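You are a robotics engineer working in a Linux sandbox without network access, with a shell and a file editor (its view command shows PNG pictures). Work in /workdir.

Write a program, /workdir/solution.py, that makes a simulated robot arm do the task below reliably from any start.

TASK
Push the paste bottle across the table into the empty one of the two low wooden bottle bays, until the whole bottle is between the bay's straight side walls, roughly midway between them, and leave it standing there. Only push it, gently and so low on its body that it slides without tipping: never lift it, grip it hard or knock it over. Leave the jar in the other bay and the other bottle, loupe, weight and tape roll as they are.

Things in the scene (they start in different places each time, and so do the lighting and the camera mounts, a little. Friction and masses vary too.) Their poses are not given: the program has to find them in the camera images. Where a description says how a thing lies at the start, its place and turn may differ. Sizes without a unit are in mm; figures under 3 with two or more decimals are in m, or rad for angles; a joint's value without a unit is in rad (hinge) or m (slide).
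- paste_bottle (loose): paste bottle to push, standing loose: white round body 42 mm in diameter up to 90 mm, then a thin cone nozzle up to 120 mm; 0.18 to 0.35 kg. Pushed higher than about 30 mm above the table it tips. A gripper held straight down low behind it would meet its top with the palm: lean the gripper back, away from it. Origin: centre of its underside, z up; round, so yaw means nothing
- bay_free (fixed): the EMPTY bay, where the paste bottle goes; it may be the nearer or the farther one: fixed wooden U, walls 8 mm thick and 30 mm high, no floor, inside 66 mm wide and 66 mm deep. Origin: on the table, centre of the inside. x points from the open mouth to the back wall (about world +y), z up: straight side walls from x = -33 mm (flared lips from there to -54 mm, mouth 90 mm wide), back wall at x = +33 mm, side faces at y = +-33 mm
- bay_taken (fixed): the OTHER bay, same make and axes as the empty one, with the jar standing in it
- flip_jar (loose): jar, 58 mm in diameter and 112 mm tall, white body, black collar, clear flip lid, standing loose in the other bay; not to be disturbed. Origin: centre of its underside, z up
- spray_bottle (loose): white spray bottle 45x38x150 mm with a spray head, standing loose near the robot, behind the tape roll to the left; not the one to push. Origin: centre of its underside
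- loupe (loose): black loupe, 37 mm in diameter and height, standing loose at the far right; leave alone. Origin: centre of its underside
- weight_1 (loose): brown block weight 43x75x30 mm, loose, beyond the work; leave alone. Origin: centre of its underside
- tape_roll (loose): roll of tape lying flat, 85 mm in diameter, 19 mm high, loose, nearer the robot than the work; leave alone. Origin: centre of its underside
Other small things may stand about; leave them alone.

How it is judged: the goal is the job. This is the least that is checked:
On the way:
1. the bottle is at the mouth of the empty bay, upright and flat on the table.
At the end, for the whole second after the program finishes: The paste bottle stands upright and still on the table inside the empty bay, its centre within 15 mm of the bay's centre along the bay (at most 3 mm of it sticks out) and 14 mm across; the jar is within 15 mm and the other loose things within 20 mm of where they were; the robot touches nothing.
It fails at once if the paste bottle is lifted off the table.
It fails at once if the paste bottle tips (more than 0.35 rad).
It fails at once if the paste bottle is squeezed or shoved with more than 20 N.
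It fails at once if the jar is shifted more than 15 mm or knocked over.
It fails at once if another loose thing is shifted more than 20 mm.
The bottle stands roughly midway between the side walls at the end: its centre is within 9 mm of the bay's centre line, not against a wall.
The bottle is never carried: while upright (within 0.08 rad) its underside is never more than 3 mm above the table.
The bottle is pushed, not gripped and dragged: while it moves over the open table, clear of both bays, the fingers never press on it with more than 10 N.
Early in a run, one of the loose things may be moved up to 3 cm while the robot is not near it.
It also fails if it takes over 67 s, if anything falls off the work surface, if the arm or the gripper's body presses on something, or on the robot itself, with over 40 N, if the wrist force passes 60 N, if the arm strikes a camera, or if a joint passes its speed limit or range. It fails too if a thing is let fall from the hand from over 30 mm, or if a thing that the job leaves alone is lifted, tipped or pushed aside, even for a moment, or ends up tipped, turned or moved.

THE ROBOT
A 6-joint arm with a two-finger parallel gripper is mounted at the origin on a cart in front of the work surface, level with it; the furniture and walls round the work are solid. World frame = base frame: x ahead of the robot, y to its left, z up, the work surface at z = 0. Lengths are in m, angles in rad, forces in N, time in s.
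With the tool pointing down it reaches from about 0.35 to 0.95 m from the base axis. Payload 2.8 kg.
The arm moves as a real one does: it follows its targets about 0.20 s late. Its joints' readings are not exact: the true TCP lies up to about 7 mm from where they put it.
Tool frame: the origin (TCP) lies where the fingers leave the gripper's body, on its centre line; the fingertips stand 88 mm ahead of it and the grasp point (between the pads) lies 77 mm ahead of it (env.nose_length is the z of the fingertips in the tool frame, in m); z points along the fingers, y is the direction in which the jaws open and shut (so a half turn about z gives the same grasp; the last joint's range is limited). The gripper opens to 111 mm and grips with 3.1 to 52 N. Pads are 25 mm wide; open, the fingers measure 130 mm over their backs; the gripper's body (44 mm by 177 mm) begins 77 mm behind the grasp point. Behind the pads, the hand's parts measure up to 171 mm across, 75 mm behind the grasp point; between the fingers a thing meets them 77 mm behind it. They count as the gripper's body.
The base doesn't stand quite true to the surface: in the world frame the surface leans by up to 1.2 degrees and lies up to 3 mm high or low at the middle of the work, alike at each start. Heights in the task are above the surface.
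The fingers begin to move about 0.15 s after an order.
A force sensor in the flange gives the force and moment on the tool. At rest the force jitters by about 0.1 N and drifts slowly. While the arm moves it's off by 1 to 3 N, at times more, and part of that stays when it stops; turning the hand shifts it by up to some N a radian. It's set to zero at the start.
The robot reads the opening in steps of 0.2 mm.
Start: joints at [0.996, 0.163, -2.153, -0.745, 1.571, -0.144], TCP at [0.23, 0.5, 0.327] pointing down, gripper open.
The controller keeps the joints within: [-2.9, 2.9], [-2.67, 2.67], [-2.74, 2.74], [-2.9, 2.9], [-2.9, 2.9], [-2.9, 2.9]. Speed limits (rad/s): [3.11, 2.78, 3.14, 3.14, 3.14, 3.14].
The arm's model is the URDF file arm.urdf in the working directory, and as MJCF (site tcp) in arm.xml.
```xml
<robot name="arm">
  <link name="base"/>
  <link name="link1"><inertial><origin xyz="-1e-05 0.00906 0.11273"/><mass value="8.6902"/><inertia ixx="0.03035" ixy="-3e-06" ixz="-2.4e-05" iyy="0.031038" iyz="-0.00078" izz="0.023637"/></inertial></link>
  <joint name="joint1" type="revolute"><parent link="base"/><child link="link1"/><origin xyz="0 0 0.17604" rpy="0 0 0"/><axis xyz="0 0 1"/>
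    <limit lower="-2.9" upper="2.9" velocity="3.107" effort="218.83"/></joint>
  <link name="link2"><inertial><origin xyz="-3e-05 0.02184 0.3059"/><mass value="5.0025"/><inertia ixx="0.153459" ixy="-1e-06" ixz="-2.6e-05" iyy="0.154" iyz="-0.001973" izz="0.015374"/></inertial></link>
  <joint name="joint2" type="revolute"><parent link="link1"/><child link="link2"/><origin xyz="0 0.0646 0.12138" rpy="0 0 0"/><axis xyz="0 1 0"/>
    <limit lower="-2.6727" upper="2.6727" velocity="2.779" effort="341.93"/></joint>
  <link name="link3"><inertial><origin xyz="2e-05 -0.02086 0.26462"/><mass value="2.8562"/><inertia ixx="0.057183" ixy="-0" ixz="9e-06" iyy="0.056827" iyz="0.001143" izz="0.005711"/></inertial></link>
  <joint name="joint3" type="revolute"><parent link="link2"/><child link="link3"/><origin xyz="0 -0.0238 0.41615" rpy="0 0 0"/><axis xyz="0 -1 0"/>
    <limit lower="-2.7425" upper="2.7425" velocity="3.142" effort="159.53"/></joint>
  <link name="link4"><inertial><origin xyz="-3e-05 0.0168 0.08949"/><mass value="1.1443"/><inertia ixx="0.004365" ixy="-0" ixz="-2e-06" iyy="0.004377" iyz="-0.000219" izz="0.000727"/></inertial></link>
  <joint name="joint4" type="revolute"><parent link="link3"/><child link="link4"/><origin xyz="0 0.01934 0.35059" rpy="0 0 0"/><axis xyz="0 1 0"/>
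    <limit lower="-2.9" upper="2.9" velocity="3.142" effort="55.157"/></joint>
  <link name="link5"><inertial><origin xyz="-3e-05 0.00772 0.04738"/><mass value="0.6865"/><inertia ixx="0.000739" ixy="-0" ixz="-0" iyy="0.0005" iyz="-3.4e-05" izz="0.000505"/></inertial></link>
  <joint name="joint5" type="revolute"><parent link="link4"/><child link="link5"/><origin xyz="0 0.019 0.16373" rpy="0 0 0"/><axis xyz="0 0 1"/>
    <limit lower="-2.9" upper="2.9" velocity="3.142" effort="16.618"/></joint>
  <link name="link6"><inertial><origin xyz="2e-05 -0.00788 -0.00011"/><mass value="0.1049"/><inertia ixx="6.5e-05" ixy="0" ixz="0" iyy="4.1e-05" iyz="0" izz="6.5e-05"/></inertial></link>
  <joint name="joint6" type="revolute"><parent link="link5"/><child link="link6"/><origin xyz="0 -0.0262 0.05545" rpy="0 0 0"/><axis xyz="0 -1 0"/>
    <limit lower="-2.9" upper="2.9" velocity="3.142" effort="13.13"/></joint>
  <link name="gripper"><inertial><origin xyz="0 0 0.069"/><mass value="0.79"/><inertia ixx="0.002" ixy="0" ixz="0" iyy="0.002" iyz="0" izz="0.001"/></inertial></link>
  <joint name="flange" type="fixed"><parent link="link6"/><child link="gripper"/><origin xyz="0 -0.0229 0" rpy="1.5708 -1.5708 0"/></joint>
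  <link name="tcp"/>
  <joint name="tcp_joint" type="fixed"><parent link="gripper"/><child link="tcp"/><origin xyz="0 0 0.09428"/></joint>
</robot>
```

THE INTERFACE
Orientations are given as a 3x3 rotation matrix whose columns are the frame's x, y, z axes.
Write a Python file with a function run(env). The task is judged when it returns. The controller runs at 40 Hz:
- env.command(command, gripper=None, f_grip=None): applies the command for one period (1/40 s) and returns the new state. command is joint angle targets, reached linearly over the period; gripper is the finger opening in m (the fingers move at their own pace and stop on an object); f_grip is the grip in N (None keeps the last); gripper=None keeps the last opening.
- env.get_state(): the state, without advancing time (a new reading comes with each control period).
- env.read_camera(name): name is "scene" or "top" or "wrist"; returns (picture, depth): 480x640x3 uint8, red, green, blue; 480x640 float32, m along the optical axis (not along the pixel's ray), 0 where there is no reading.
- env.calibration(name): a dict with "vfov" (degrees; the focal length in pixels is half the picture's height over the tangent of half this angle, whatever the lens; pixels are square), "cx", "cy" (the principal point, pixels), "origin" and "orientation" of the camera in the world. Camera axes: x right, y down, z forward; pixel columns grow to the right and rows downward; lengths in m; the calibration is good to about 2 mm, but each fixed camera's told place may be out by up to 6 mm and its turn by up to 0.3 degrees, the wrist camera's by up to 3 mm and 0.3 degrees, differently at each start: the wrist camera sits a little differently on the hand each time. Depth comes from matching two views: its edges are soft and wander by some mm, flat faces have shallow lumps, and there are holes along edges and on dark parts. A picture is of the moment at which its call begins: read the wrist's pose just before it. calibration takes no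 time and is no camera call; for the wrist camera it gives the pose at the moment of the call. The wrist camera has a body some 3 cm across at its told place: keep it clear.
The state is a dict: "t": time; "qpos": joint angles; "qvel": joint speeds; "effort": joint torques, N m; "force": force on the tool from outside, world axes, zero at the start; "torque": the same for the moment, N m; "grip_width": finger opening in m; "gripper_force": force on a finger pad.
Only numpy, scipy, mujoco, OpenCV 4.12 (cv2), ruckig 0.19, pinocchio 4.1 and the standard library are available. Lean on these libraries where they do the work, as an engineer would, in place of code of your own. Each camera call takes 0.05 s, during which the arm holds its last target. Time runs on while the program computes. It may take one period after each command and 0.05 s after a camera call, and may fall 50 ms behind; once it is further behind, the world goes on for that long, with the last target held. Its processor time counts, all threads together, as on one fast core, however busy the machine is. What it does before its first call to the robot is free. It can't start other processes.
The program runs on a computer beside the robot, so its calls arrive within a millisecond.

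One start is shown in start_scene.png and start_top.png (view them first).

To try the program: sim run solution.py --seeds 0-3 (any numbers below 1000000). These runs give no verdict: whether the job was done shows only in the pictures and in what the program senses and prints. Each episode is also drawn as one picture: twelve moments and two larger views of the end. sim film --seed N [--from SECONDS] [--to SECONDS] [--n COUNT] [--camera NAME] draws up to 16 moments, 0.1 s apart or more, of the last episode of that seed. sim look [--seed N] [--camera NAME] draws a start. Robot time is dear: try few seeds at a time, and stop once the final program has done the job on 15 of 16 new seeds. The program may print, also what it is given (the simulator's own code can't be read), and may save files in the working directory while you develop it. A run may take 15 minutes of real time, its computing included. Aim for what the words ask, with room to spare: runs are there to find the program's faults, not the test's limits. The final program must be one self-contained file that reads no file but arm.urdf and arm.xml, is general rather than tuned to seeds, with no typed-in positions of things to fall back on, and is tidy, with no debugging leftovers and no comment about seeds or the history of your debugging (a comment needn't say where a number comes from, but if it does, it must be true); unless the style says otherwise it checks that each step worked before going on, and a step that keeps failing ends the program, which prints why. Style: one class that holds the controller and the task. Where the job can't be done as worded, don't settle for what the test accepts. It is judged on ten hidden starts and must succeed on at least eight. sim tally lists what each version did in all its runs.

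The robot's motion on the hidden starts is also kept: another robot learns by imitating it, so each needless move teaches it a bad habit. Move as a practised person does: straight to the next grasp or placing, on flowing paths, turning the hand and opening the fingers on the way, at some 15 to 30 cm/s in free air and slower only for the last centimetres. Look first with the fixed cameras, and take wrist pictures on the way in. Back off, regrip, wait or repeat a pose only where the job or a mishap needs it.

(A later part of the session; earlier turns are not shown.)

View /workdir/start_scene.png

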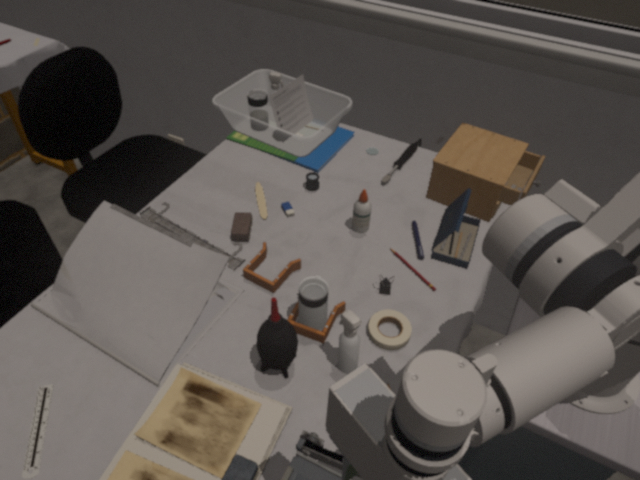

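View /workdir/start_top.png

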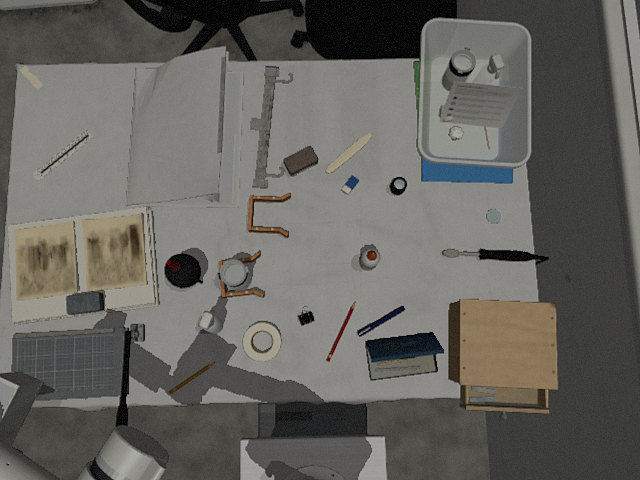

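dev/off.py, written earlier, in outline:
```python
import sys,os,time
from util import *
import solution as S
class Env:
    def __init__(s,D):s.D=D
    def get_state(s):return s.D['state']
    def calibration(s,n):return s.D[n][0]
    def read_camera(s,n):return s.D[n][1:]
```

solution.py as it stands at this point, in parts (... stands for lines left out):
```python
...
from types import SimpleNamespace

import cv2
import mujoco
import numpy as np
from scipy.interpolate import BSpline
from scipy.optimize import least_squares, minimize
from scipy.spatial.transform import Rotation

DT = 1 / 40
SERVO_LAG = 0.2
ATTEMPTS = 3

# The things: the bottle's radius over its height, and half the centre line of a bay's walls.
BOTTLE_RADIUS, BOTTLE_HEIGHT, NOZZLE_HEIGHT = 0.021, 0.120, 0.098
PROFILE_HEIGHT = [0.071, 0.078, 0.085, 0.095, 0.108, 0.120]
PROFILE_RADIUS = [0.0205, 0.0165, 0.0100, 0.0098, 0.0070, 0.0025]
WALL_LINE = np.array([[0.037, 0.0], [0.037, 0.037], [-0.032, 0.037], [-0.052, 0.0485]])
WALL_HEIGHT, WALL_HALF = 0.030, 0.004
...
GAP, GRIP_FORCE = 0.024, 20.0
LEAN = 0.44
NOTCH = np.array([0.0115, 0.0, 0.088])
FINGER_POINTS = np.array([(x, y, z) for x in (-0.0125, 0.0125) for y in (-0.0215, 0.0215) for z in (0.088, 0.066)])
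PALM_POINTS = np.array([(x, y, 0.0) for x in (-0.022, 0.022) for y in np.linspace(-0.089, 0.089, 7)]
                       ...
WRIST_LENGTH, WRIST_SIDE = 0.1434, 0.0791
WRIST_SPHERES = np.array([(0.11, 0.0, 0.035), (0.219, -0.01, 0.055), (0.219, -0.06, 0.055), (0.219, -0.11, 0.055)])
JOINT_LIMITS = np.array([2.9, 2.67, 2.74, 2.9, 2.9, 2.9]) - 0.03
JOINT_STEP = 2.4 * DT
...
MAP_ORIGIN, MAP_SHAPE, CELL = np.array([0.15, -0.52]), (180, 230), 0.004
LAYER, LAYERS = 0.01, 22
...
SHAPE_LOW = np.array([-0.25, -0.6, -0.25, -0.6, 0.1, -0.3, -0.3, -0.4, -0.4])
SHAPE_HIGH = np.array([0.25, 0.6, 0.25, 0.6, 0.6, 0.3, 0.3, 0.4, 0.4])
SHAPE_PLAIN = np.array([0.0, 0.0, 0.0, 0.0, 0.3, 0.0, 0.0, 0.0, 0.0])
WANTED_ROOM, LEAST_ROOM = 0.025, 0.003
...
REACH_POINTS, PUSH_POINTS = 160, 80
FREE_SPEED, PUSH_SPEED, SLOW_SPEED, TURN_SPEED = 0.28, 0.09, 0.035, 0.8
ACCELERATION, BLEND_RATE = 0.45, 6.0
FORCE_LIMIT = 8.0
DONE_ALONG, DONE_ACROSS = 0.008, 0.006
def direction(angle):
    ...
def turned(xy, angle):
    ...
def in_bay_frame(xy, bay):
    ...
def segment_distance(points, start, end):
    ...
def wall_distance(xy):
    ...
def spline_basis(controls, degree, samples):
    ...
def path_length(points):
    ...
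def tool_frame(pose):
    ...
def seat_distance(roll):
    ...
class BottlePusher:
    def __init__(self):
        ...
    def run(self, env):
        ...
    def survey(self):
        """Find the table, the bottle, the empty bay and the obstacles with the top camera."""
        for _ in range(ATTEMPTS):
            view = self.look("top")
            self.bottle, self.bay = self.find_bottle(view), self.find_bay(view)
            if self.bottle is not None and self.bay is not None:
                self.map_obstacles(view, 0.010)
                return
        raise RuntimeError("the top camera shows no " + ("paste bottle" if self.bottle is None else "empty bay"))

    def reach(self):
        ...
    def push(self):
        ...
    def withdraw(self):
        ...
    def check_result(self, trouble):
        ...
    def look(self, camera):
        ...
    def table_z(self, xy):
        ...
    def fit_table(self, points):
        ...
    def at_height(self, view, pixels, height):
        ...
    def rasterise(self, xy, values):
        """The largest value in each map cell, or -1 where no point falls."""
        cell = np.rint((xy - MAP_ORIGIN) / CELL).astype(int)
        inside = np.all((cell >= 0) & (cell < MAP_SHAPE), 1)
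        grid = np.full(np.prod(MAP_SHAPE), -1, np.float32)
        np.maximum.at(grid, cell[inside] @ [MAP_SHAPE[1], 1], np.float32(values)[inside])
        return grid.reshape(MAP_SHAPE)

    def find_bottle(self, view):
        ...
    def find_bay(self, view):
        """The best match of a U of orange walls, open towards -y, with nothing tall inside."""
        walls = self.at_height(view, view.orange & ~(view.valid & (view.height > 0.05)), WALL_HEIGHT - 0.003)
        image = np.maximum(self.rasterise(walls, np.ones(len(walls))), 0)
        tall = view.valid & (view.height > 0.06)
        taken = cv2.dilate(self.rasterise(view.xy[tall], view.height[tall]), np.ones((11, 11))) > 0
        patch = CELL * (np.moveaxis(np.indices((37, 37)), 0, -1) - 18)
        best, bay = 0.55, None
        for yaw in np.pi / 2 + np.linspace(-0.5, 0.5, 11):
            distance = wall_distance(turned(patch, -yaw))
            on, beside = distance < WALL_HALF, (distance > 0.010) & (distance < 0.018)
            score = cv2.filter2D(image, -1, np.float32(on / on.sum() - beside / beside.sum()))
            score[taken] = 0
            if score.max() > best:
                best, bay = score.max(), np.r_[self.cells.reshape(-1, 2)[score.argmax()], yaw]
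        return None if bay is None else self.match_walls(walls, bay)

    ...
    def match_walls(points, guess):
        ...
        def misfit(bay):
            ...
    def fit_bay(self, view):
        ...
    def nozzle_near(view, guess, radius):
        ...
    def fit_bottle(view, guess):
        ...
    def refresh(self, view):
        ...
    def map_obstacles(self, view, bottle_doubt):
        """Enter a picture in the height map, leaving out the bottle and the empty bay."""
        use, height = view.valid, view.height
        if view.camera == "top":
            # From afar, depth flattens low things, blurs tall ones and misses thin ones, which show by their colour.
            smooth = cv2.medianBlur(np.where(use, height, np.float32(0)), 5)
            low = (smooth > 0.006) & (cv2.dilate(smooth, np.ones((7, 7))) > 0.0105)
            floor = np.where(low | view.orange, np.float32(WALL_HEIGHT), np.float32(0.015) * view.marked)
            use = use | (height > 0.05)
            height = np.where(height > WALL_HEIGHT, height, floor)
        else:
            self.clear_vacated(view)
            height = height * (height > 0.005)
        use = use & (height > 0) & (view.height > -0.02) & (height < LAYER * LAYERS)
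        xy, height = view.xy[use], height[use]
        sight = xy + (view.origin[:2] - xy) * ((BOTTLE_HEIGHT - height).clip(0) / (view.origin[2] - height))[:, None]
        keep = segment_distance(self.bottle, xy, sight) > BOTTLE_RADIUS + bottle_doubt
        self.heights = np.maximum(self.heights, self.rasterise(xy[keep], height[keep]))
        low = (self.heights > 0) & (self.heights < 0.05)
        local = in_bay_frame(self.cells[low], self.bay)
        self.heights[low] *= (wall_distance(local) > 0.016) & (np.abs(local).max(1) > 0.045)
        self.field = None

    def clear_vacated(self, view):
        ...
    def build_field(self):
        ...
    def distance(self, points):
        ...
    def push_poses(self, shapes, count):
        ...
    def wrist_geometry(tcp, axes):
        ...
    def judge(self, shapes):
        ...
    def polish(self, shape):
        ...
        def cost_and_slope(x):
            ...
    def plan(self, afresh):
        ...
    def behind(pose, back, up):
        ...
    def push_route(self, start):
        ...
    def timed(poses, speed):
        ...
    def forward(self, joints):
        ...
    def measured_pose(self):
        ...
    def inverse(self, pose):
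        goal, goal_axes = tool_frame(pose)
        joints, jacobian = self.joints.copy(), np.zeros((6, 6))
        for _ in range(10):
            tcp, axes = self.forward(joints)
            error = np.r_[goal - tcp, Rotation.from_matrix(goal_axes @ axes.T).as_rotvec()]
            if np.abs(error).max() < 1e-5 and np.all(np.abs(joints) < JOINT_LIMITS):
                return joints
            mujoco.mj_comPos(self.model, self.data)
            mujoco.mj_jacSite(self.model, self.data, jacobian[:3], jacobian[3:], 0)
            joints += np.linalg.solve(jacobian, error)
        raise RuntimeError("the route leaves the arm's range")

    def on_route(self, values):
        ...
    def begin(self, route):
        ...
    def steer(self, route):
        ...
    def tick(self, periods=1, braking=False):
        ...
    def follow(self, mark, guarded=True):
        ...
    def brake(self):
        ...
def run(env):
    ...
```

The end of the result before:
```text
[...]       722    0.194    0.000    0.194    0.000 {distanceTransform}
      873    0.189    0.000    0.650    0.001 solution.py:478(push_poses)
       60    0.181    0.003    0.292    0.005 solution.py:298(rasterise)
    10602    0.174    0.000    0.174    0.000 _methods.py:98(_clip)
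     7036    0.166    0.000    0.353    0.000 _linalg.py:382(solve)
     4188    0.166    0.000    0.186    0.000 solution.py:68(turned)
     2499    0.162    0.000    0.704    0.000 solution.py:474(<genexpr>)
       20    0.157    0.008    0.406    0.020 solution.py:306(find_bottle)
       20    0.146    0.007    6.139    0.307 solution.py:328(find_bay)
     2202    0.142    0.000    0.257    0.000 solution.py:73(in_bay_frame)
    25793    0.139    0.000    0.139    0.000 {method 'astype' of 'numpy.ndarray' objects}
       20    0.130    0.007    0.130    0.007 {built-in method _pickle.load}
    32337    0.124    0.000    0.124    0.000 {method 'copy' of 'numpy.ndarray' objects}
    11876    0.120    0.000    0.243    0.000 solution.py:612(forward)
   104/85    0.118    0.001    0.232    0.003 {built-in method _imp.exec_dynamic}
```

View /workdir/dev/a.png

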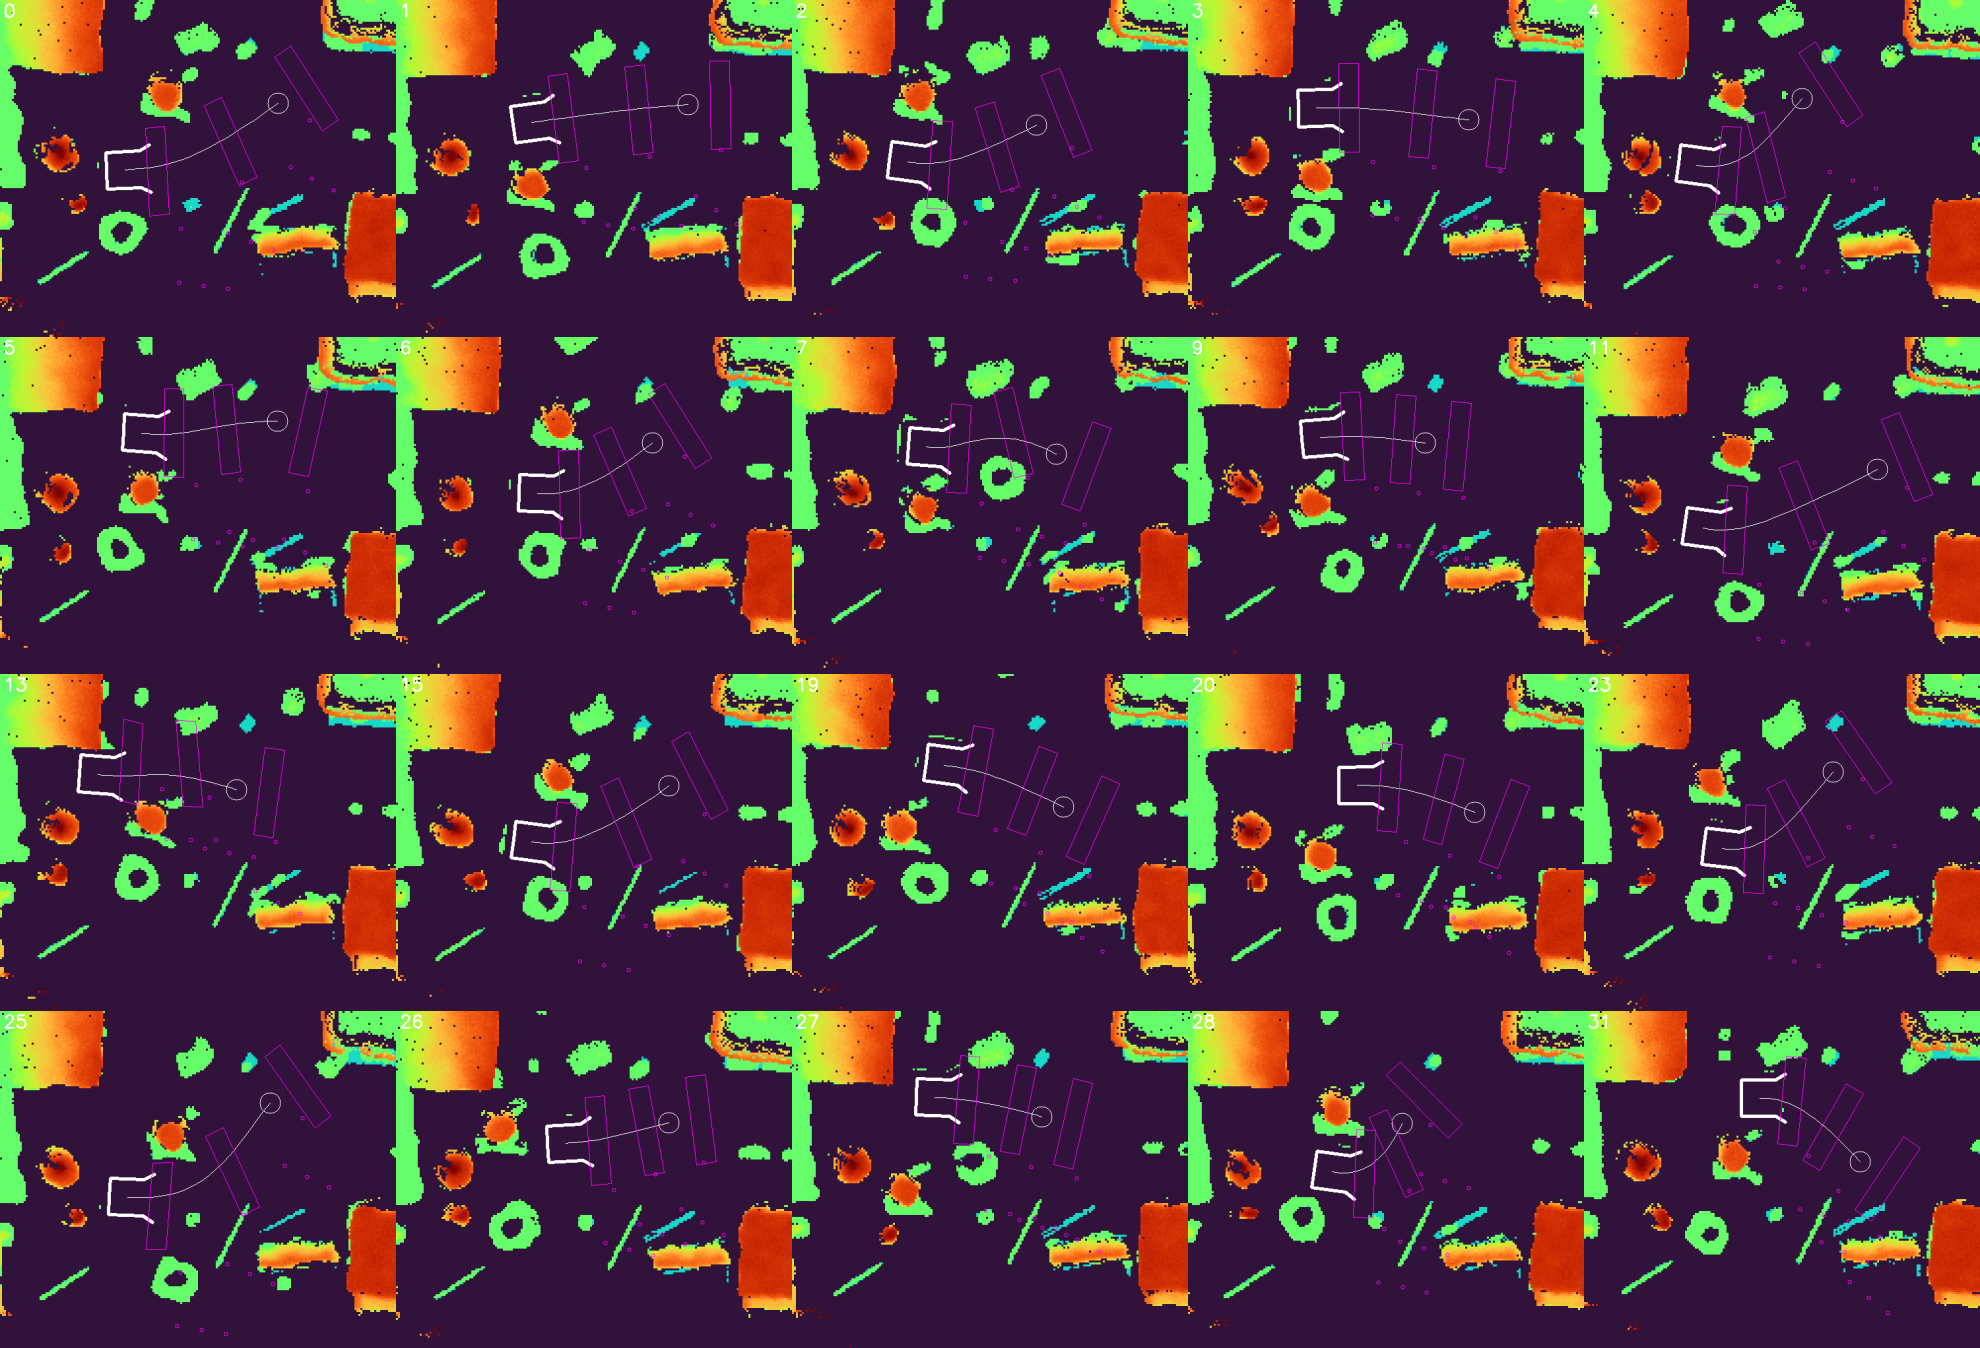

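```bash
cd /workdir; python - <<'E'
s=open('solution.py').read()
s=s.replace('''            score = cv2.filter2D(image, -1, np.float32(on / on.sum() - beside / beside.sum()))
''','''            score = cv2.matchTemplate(image, np.float32(on / on.sum() - beside / beside.sum()), cv2.TM_CCORR)
''').replace("image = np.maximum(self.rasterise(walls, np.ones(len(walls))), 0)","image = np.pad(self.rasterise(walls, np.ones(len(walls))), 18)")
s=s.replace('"""The largest value in each map cell, or -1 where no point falls."""','"""The largest value in each map cell; 0 where no point falls."""').replace("np.full(np.prod(MAP_SHAPE), -1, np.float32)","np.zeros(np.prod(MAP_SHAPE), np.float32)")
s=s.replace("            use = use | (height > 0.05)\n","""            arm = cv2.dilate(np.uint8((view.depth > 0) & (height > LAYER * LAYERS)), np.ones((15, 15))) > 0
            use = (use | (height > 0.05)) & ~arm
""").replace("self.map_obstacles(view, 0.010)","self.map_obstacles(view, 0.016)")
s=s.replace("""            error = np.r_[goal - tcp, Rotation.from_matrix(goal_axes @ axes.T).as_rotvec()]""","""            error = np.r_[goal - tcp, cv2.Rodrigues(goal_axes @ axes.T)[0].ravel()]""").replace("from scipy.spatial.transform import Rotation\n","")
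open('solution.py','w').write(s)
E
cat > dev/dbg.py <<'E'
import sys,pickle,time,numpy as np
sys.path.insert(0,'/workdir')
import solution as S
class B(S.BottlePusher):
    def tick(s,periods=1,braking=False):
        if s.route is None:return
        c=time.process_time()-s.c0
        super().tick(periods,braking);s.c0=time.process_time()
        s.log.append((s.state['t'],s.pose.copy(),s.state,s.index,s.speed,c,s.table.copy(),s.force_zero.copy()))
    def look(s,c):
        v=super().look(c);s.notes.append('t%.2f %s i%.0f pose %s tz %.1f'%(s.state['t'],c,s.index,v.pose.round(3),1e3*s.table_z(v.pose[:2])));return v
    def fit_bottle(s,v,g):
        r=super().fit_bottle(v,g);s.notes[-1]+=' bottle %s'%(None if r is None else (r*1e3).round(1));return r
    def fit_bay(s,v):
        o=s.bay;super().fit_bay(v);s.notes[-1]+=' bay %s'%('-' if o is s.bay else (s.bay*1e3).round(1))+' seat %s'%(s.seat_error*1e3).round(1)
    def plan(s,afresh):
        r=super().plan(afresh);s.notes[-1]+=' room %.1f %s'%(r*1e3,s.shape[5:].round(2));s.maps.append((s.heights.copy(),s.bottle.copy(),s.bay.copy(),s.shape.copy(),s.table.copy()))
        if afresh:s.notes[-1]+=' b %s bay %s'%((s.bottle*1e3).round(1),(s.bay*1e3).round(1))
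        return r
class E:
    def __init__(s,e):s.e=e;s.pics=[];s.command=e.command;s.get_state=e.get_state;s.calibration=e.calibration
    def read_camera(s,n):
        st=s.e.get_state();c=s.e.calibration(n);r=s.e.read_camera(n);s.pics.append((n,st,c)+tuple(r));return r
def run(env):
    b=B();b.log=[];b.notes=[];b.maps=[];b.c0=time.process_time();e=E(env)
    try:b.run(e)
    finally:
        k=int(abs(env.calibration('top')['origin'][0])*1e7);print('ID',k);print('\n'.join(b.notes))
        pickle.dump((b.log,e.pics,b.maps),open('/workdir/dev/r_%d.pkl'%k,'wb'))
E
sim run dev/dbg.py --seeds 1
```

```text
seed 1: ran (12.7 s)
  peaks (forces smoothed over 0.04 s; joint_speed as a share of its limit): {'wrist_N': 1.52, 'joint_speed': 0.29}
  printed:
    Done: the bottle stands -0.1 mm along and +0.1 mm across the bay
    ID 3362960
    t0.00 top i0 pose [ 0.234  0.51   0.238  1.14  -0.002  0.   ] tz -11.0 room 11.1 [-0.03 -0.01 -0.02 -0.  ] b [ 617.  -191.7] bay [ 581.3  125.3 1710.5]
    t2.20 wrist i20 pose [ 0.445  0.12   0.227  1.344  0.201 -0.017] tz -8.1 bay [ 577.5  116.6 1717.5] seat [0. 0.] bottle None room 11.1 [-0.03 -0.02 -0.02 -0.  ]
    t2.83 wrist i34 pose [ 0.525 -0.037  0.21   1.463  0.315 -0.025] tz -6.0 bay [ 577.9  115.9 1708.7] seat [0. 0.] bottle None room 11.1 [-0.03 -0.02 -0.02 -0.  ]
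    t3.27 wrist i53 pose [ 0.576 -0.153  0.191  1.532  0.382 -0.027] tz -4.5 bay - seat [0. 0.] bottle None room 11.1 [-0.03 -0.02 -0.02 -0.  ]
    t3.60 wrist i79 pose [ 0.604 -0.234  0.165  1.563  0.413 -0.031] tz -3.5 bay - seat [0. 0.] bottle [ 638.8 -209.4] room 10.2 [-0.19 -0.04 -0.15 -0.01]
    t4.00 wrist i109 pose [ 0.614 -0.278  0.089  1.569  0.435 -0.033] tz -2.8 bay - seat [0. 0.] bottle [ 639.2 -209.4] room 10.3 [-0.19 -0.04 -0.15 -0.01]
    t6.65 wrist i184 pose [ 0.627 -0.13   0.014  1.61   0.44  -0.113] tz -4.0 bottle [ 627.5 -110.8] bay - seat [ 1.5 -1. ]
    t7.75 wrist i208 pose [ 0.605 -0.034  0.013  1.703  0.44  -0.072] tz -5.0 bottle [601.9 -18.8] bay - seat [-1.5  1. ]
    t8.45 wrist i224 pose [ 0.593  0.028  0.014  1.689  0.438 -0.045] tz -5.6 bottle [590.7  46.1] bay [ 580.3  115.2 1723.3] seat [ 0.6 -0.1]
    t9.10 wrist i233 pose [ 0.586  0.067  0.012  1.677  0.44  -0.024] tz -6.1 bottle [582.8  80.8] bay [ 580.4  115.1 1710.9] seat [-3.6  2.1]
    t11.35 wrist i39 pose [ 0.588  0.048  0.083  1.671  0.441 -0.006] tz -6.1 bottle [579.8 114.9] bay [ 579.9  115.  1721.7] seat [-3.6  2.1] bottle [579.8 114.9]
seed 1 drawn, picture: /workdir/pics/film_22_1.png
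1 run
```

View /workdir/pics/film_22_1.png

```bash
cd /workdir; cat > dev/an.py <<'E'
from off import *
def chart(t,series,lo,hi,title,H=200):
    im=np.full((H,1900,3),255,'u1');X=lambda t:np.int32(t*145+30)
    for k in range(14):cv2.line(im,(X(k),0),(X(k),H),(220,220,220));cv2.putText(im,str(k),(X(k),H-2),0,.4,(0,0,0))
    for v in np.linspace(lo,hi,5):y=int((hi-v)/(hi-lo)*H);cv2.line(im,(0,y),(1900,y),(220,220,220));cv2.putText(im,'%g'%v,(0,y+10),0,.4,(0,0,0))
    for s,c in zip(series,[(0,0,255),(0,160,0),(255,0,0),(0,0,0)]):cv2.polylines(im,[np.c_[X(t),np.int32((hi-s)/(hi-lo)*H)]],False,c)
    cv2.putText(im,title,(900,15),0,.5,(0,0,0));return im
def get(k):
    log,pics,maps=pickle.load(open(f'dev/r_{k}.pkl','rb'));b=S.BottlePusher()
    t=np.array([l[0] for l in log]);pc=np.array([l[1] for l in log]);pm=[]
    for l in log:b.env=Env({'state':l[2]});pm.append(b.measured_pose())
    return log,pics,maps,b,t,pc,np.array(pm)
if __name__=='__main__':
    log,pics,maps,b,t,pc,pm=get(sys.argv[1])
    sp=lambda p:np.r_[0,np.linalg.norm(np.diff(p[:,:3],axis=0),axis=1)/np.diff(t)]
    ref=np.array([np.interp(t-.19,t,pc[:,i]) for i in range(3)]).T
    tz=np.array([l[6]@[*p[:2],1] for l,p in zip(log,pm)])
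    F=np.array([l[2]['force']-l[7] for l in log])
    o=[chart(t,[sp(pc),sp(pm)],0,.4,'speed cmd, meas',300),chart(t,(pm[:,:3]-ref).T*1e3,-8,8,'err'),chart(t,[(pm[:,2]-tz)*1e3],0,40,'height'),chart(t,F.T,-6,6,'force'),chart(t,[np.array([l[5] for l in log])*1e3],0,100,'cpu')]
    w=[cv2.resize(p[3][...,::-1],(316,237)) for p in pics[1:]][:12];w+=[w[0]*0]*(12-len(w))
    o+=[np.pad(np.hstack(w[k:k+6]),((0,0),(0,4),(0,0))) for k in(0,6)]
    ms=[]
    for m in (maps[0],maps[len(maps)//2],maps[-1]):
        b.heights,b.bottle,b.bay,b.shape,b.table=m;ms.append(draw(b,0))
    o.append(np.pad(np.hstack(ms),((0,0),(0,100),(0,0))))
    cv2.imwrite('dev/a.png',np.vstack(o))
E
python dev/an.py 3362960
```

View /workdir/dev/a.png

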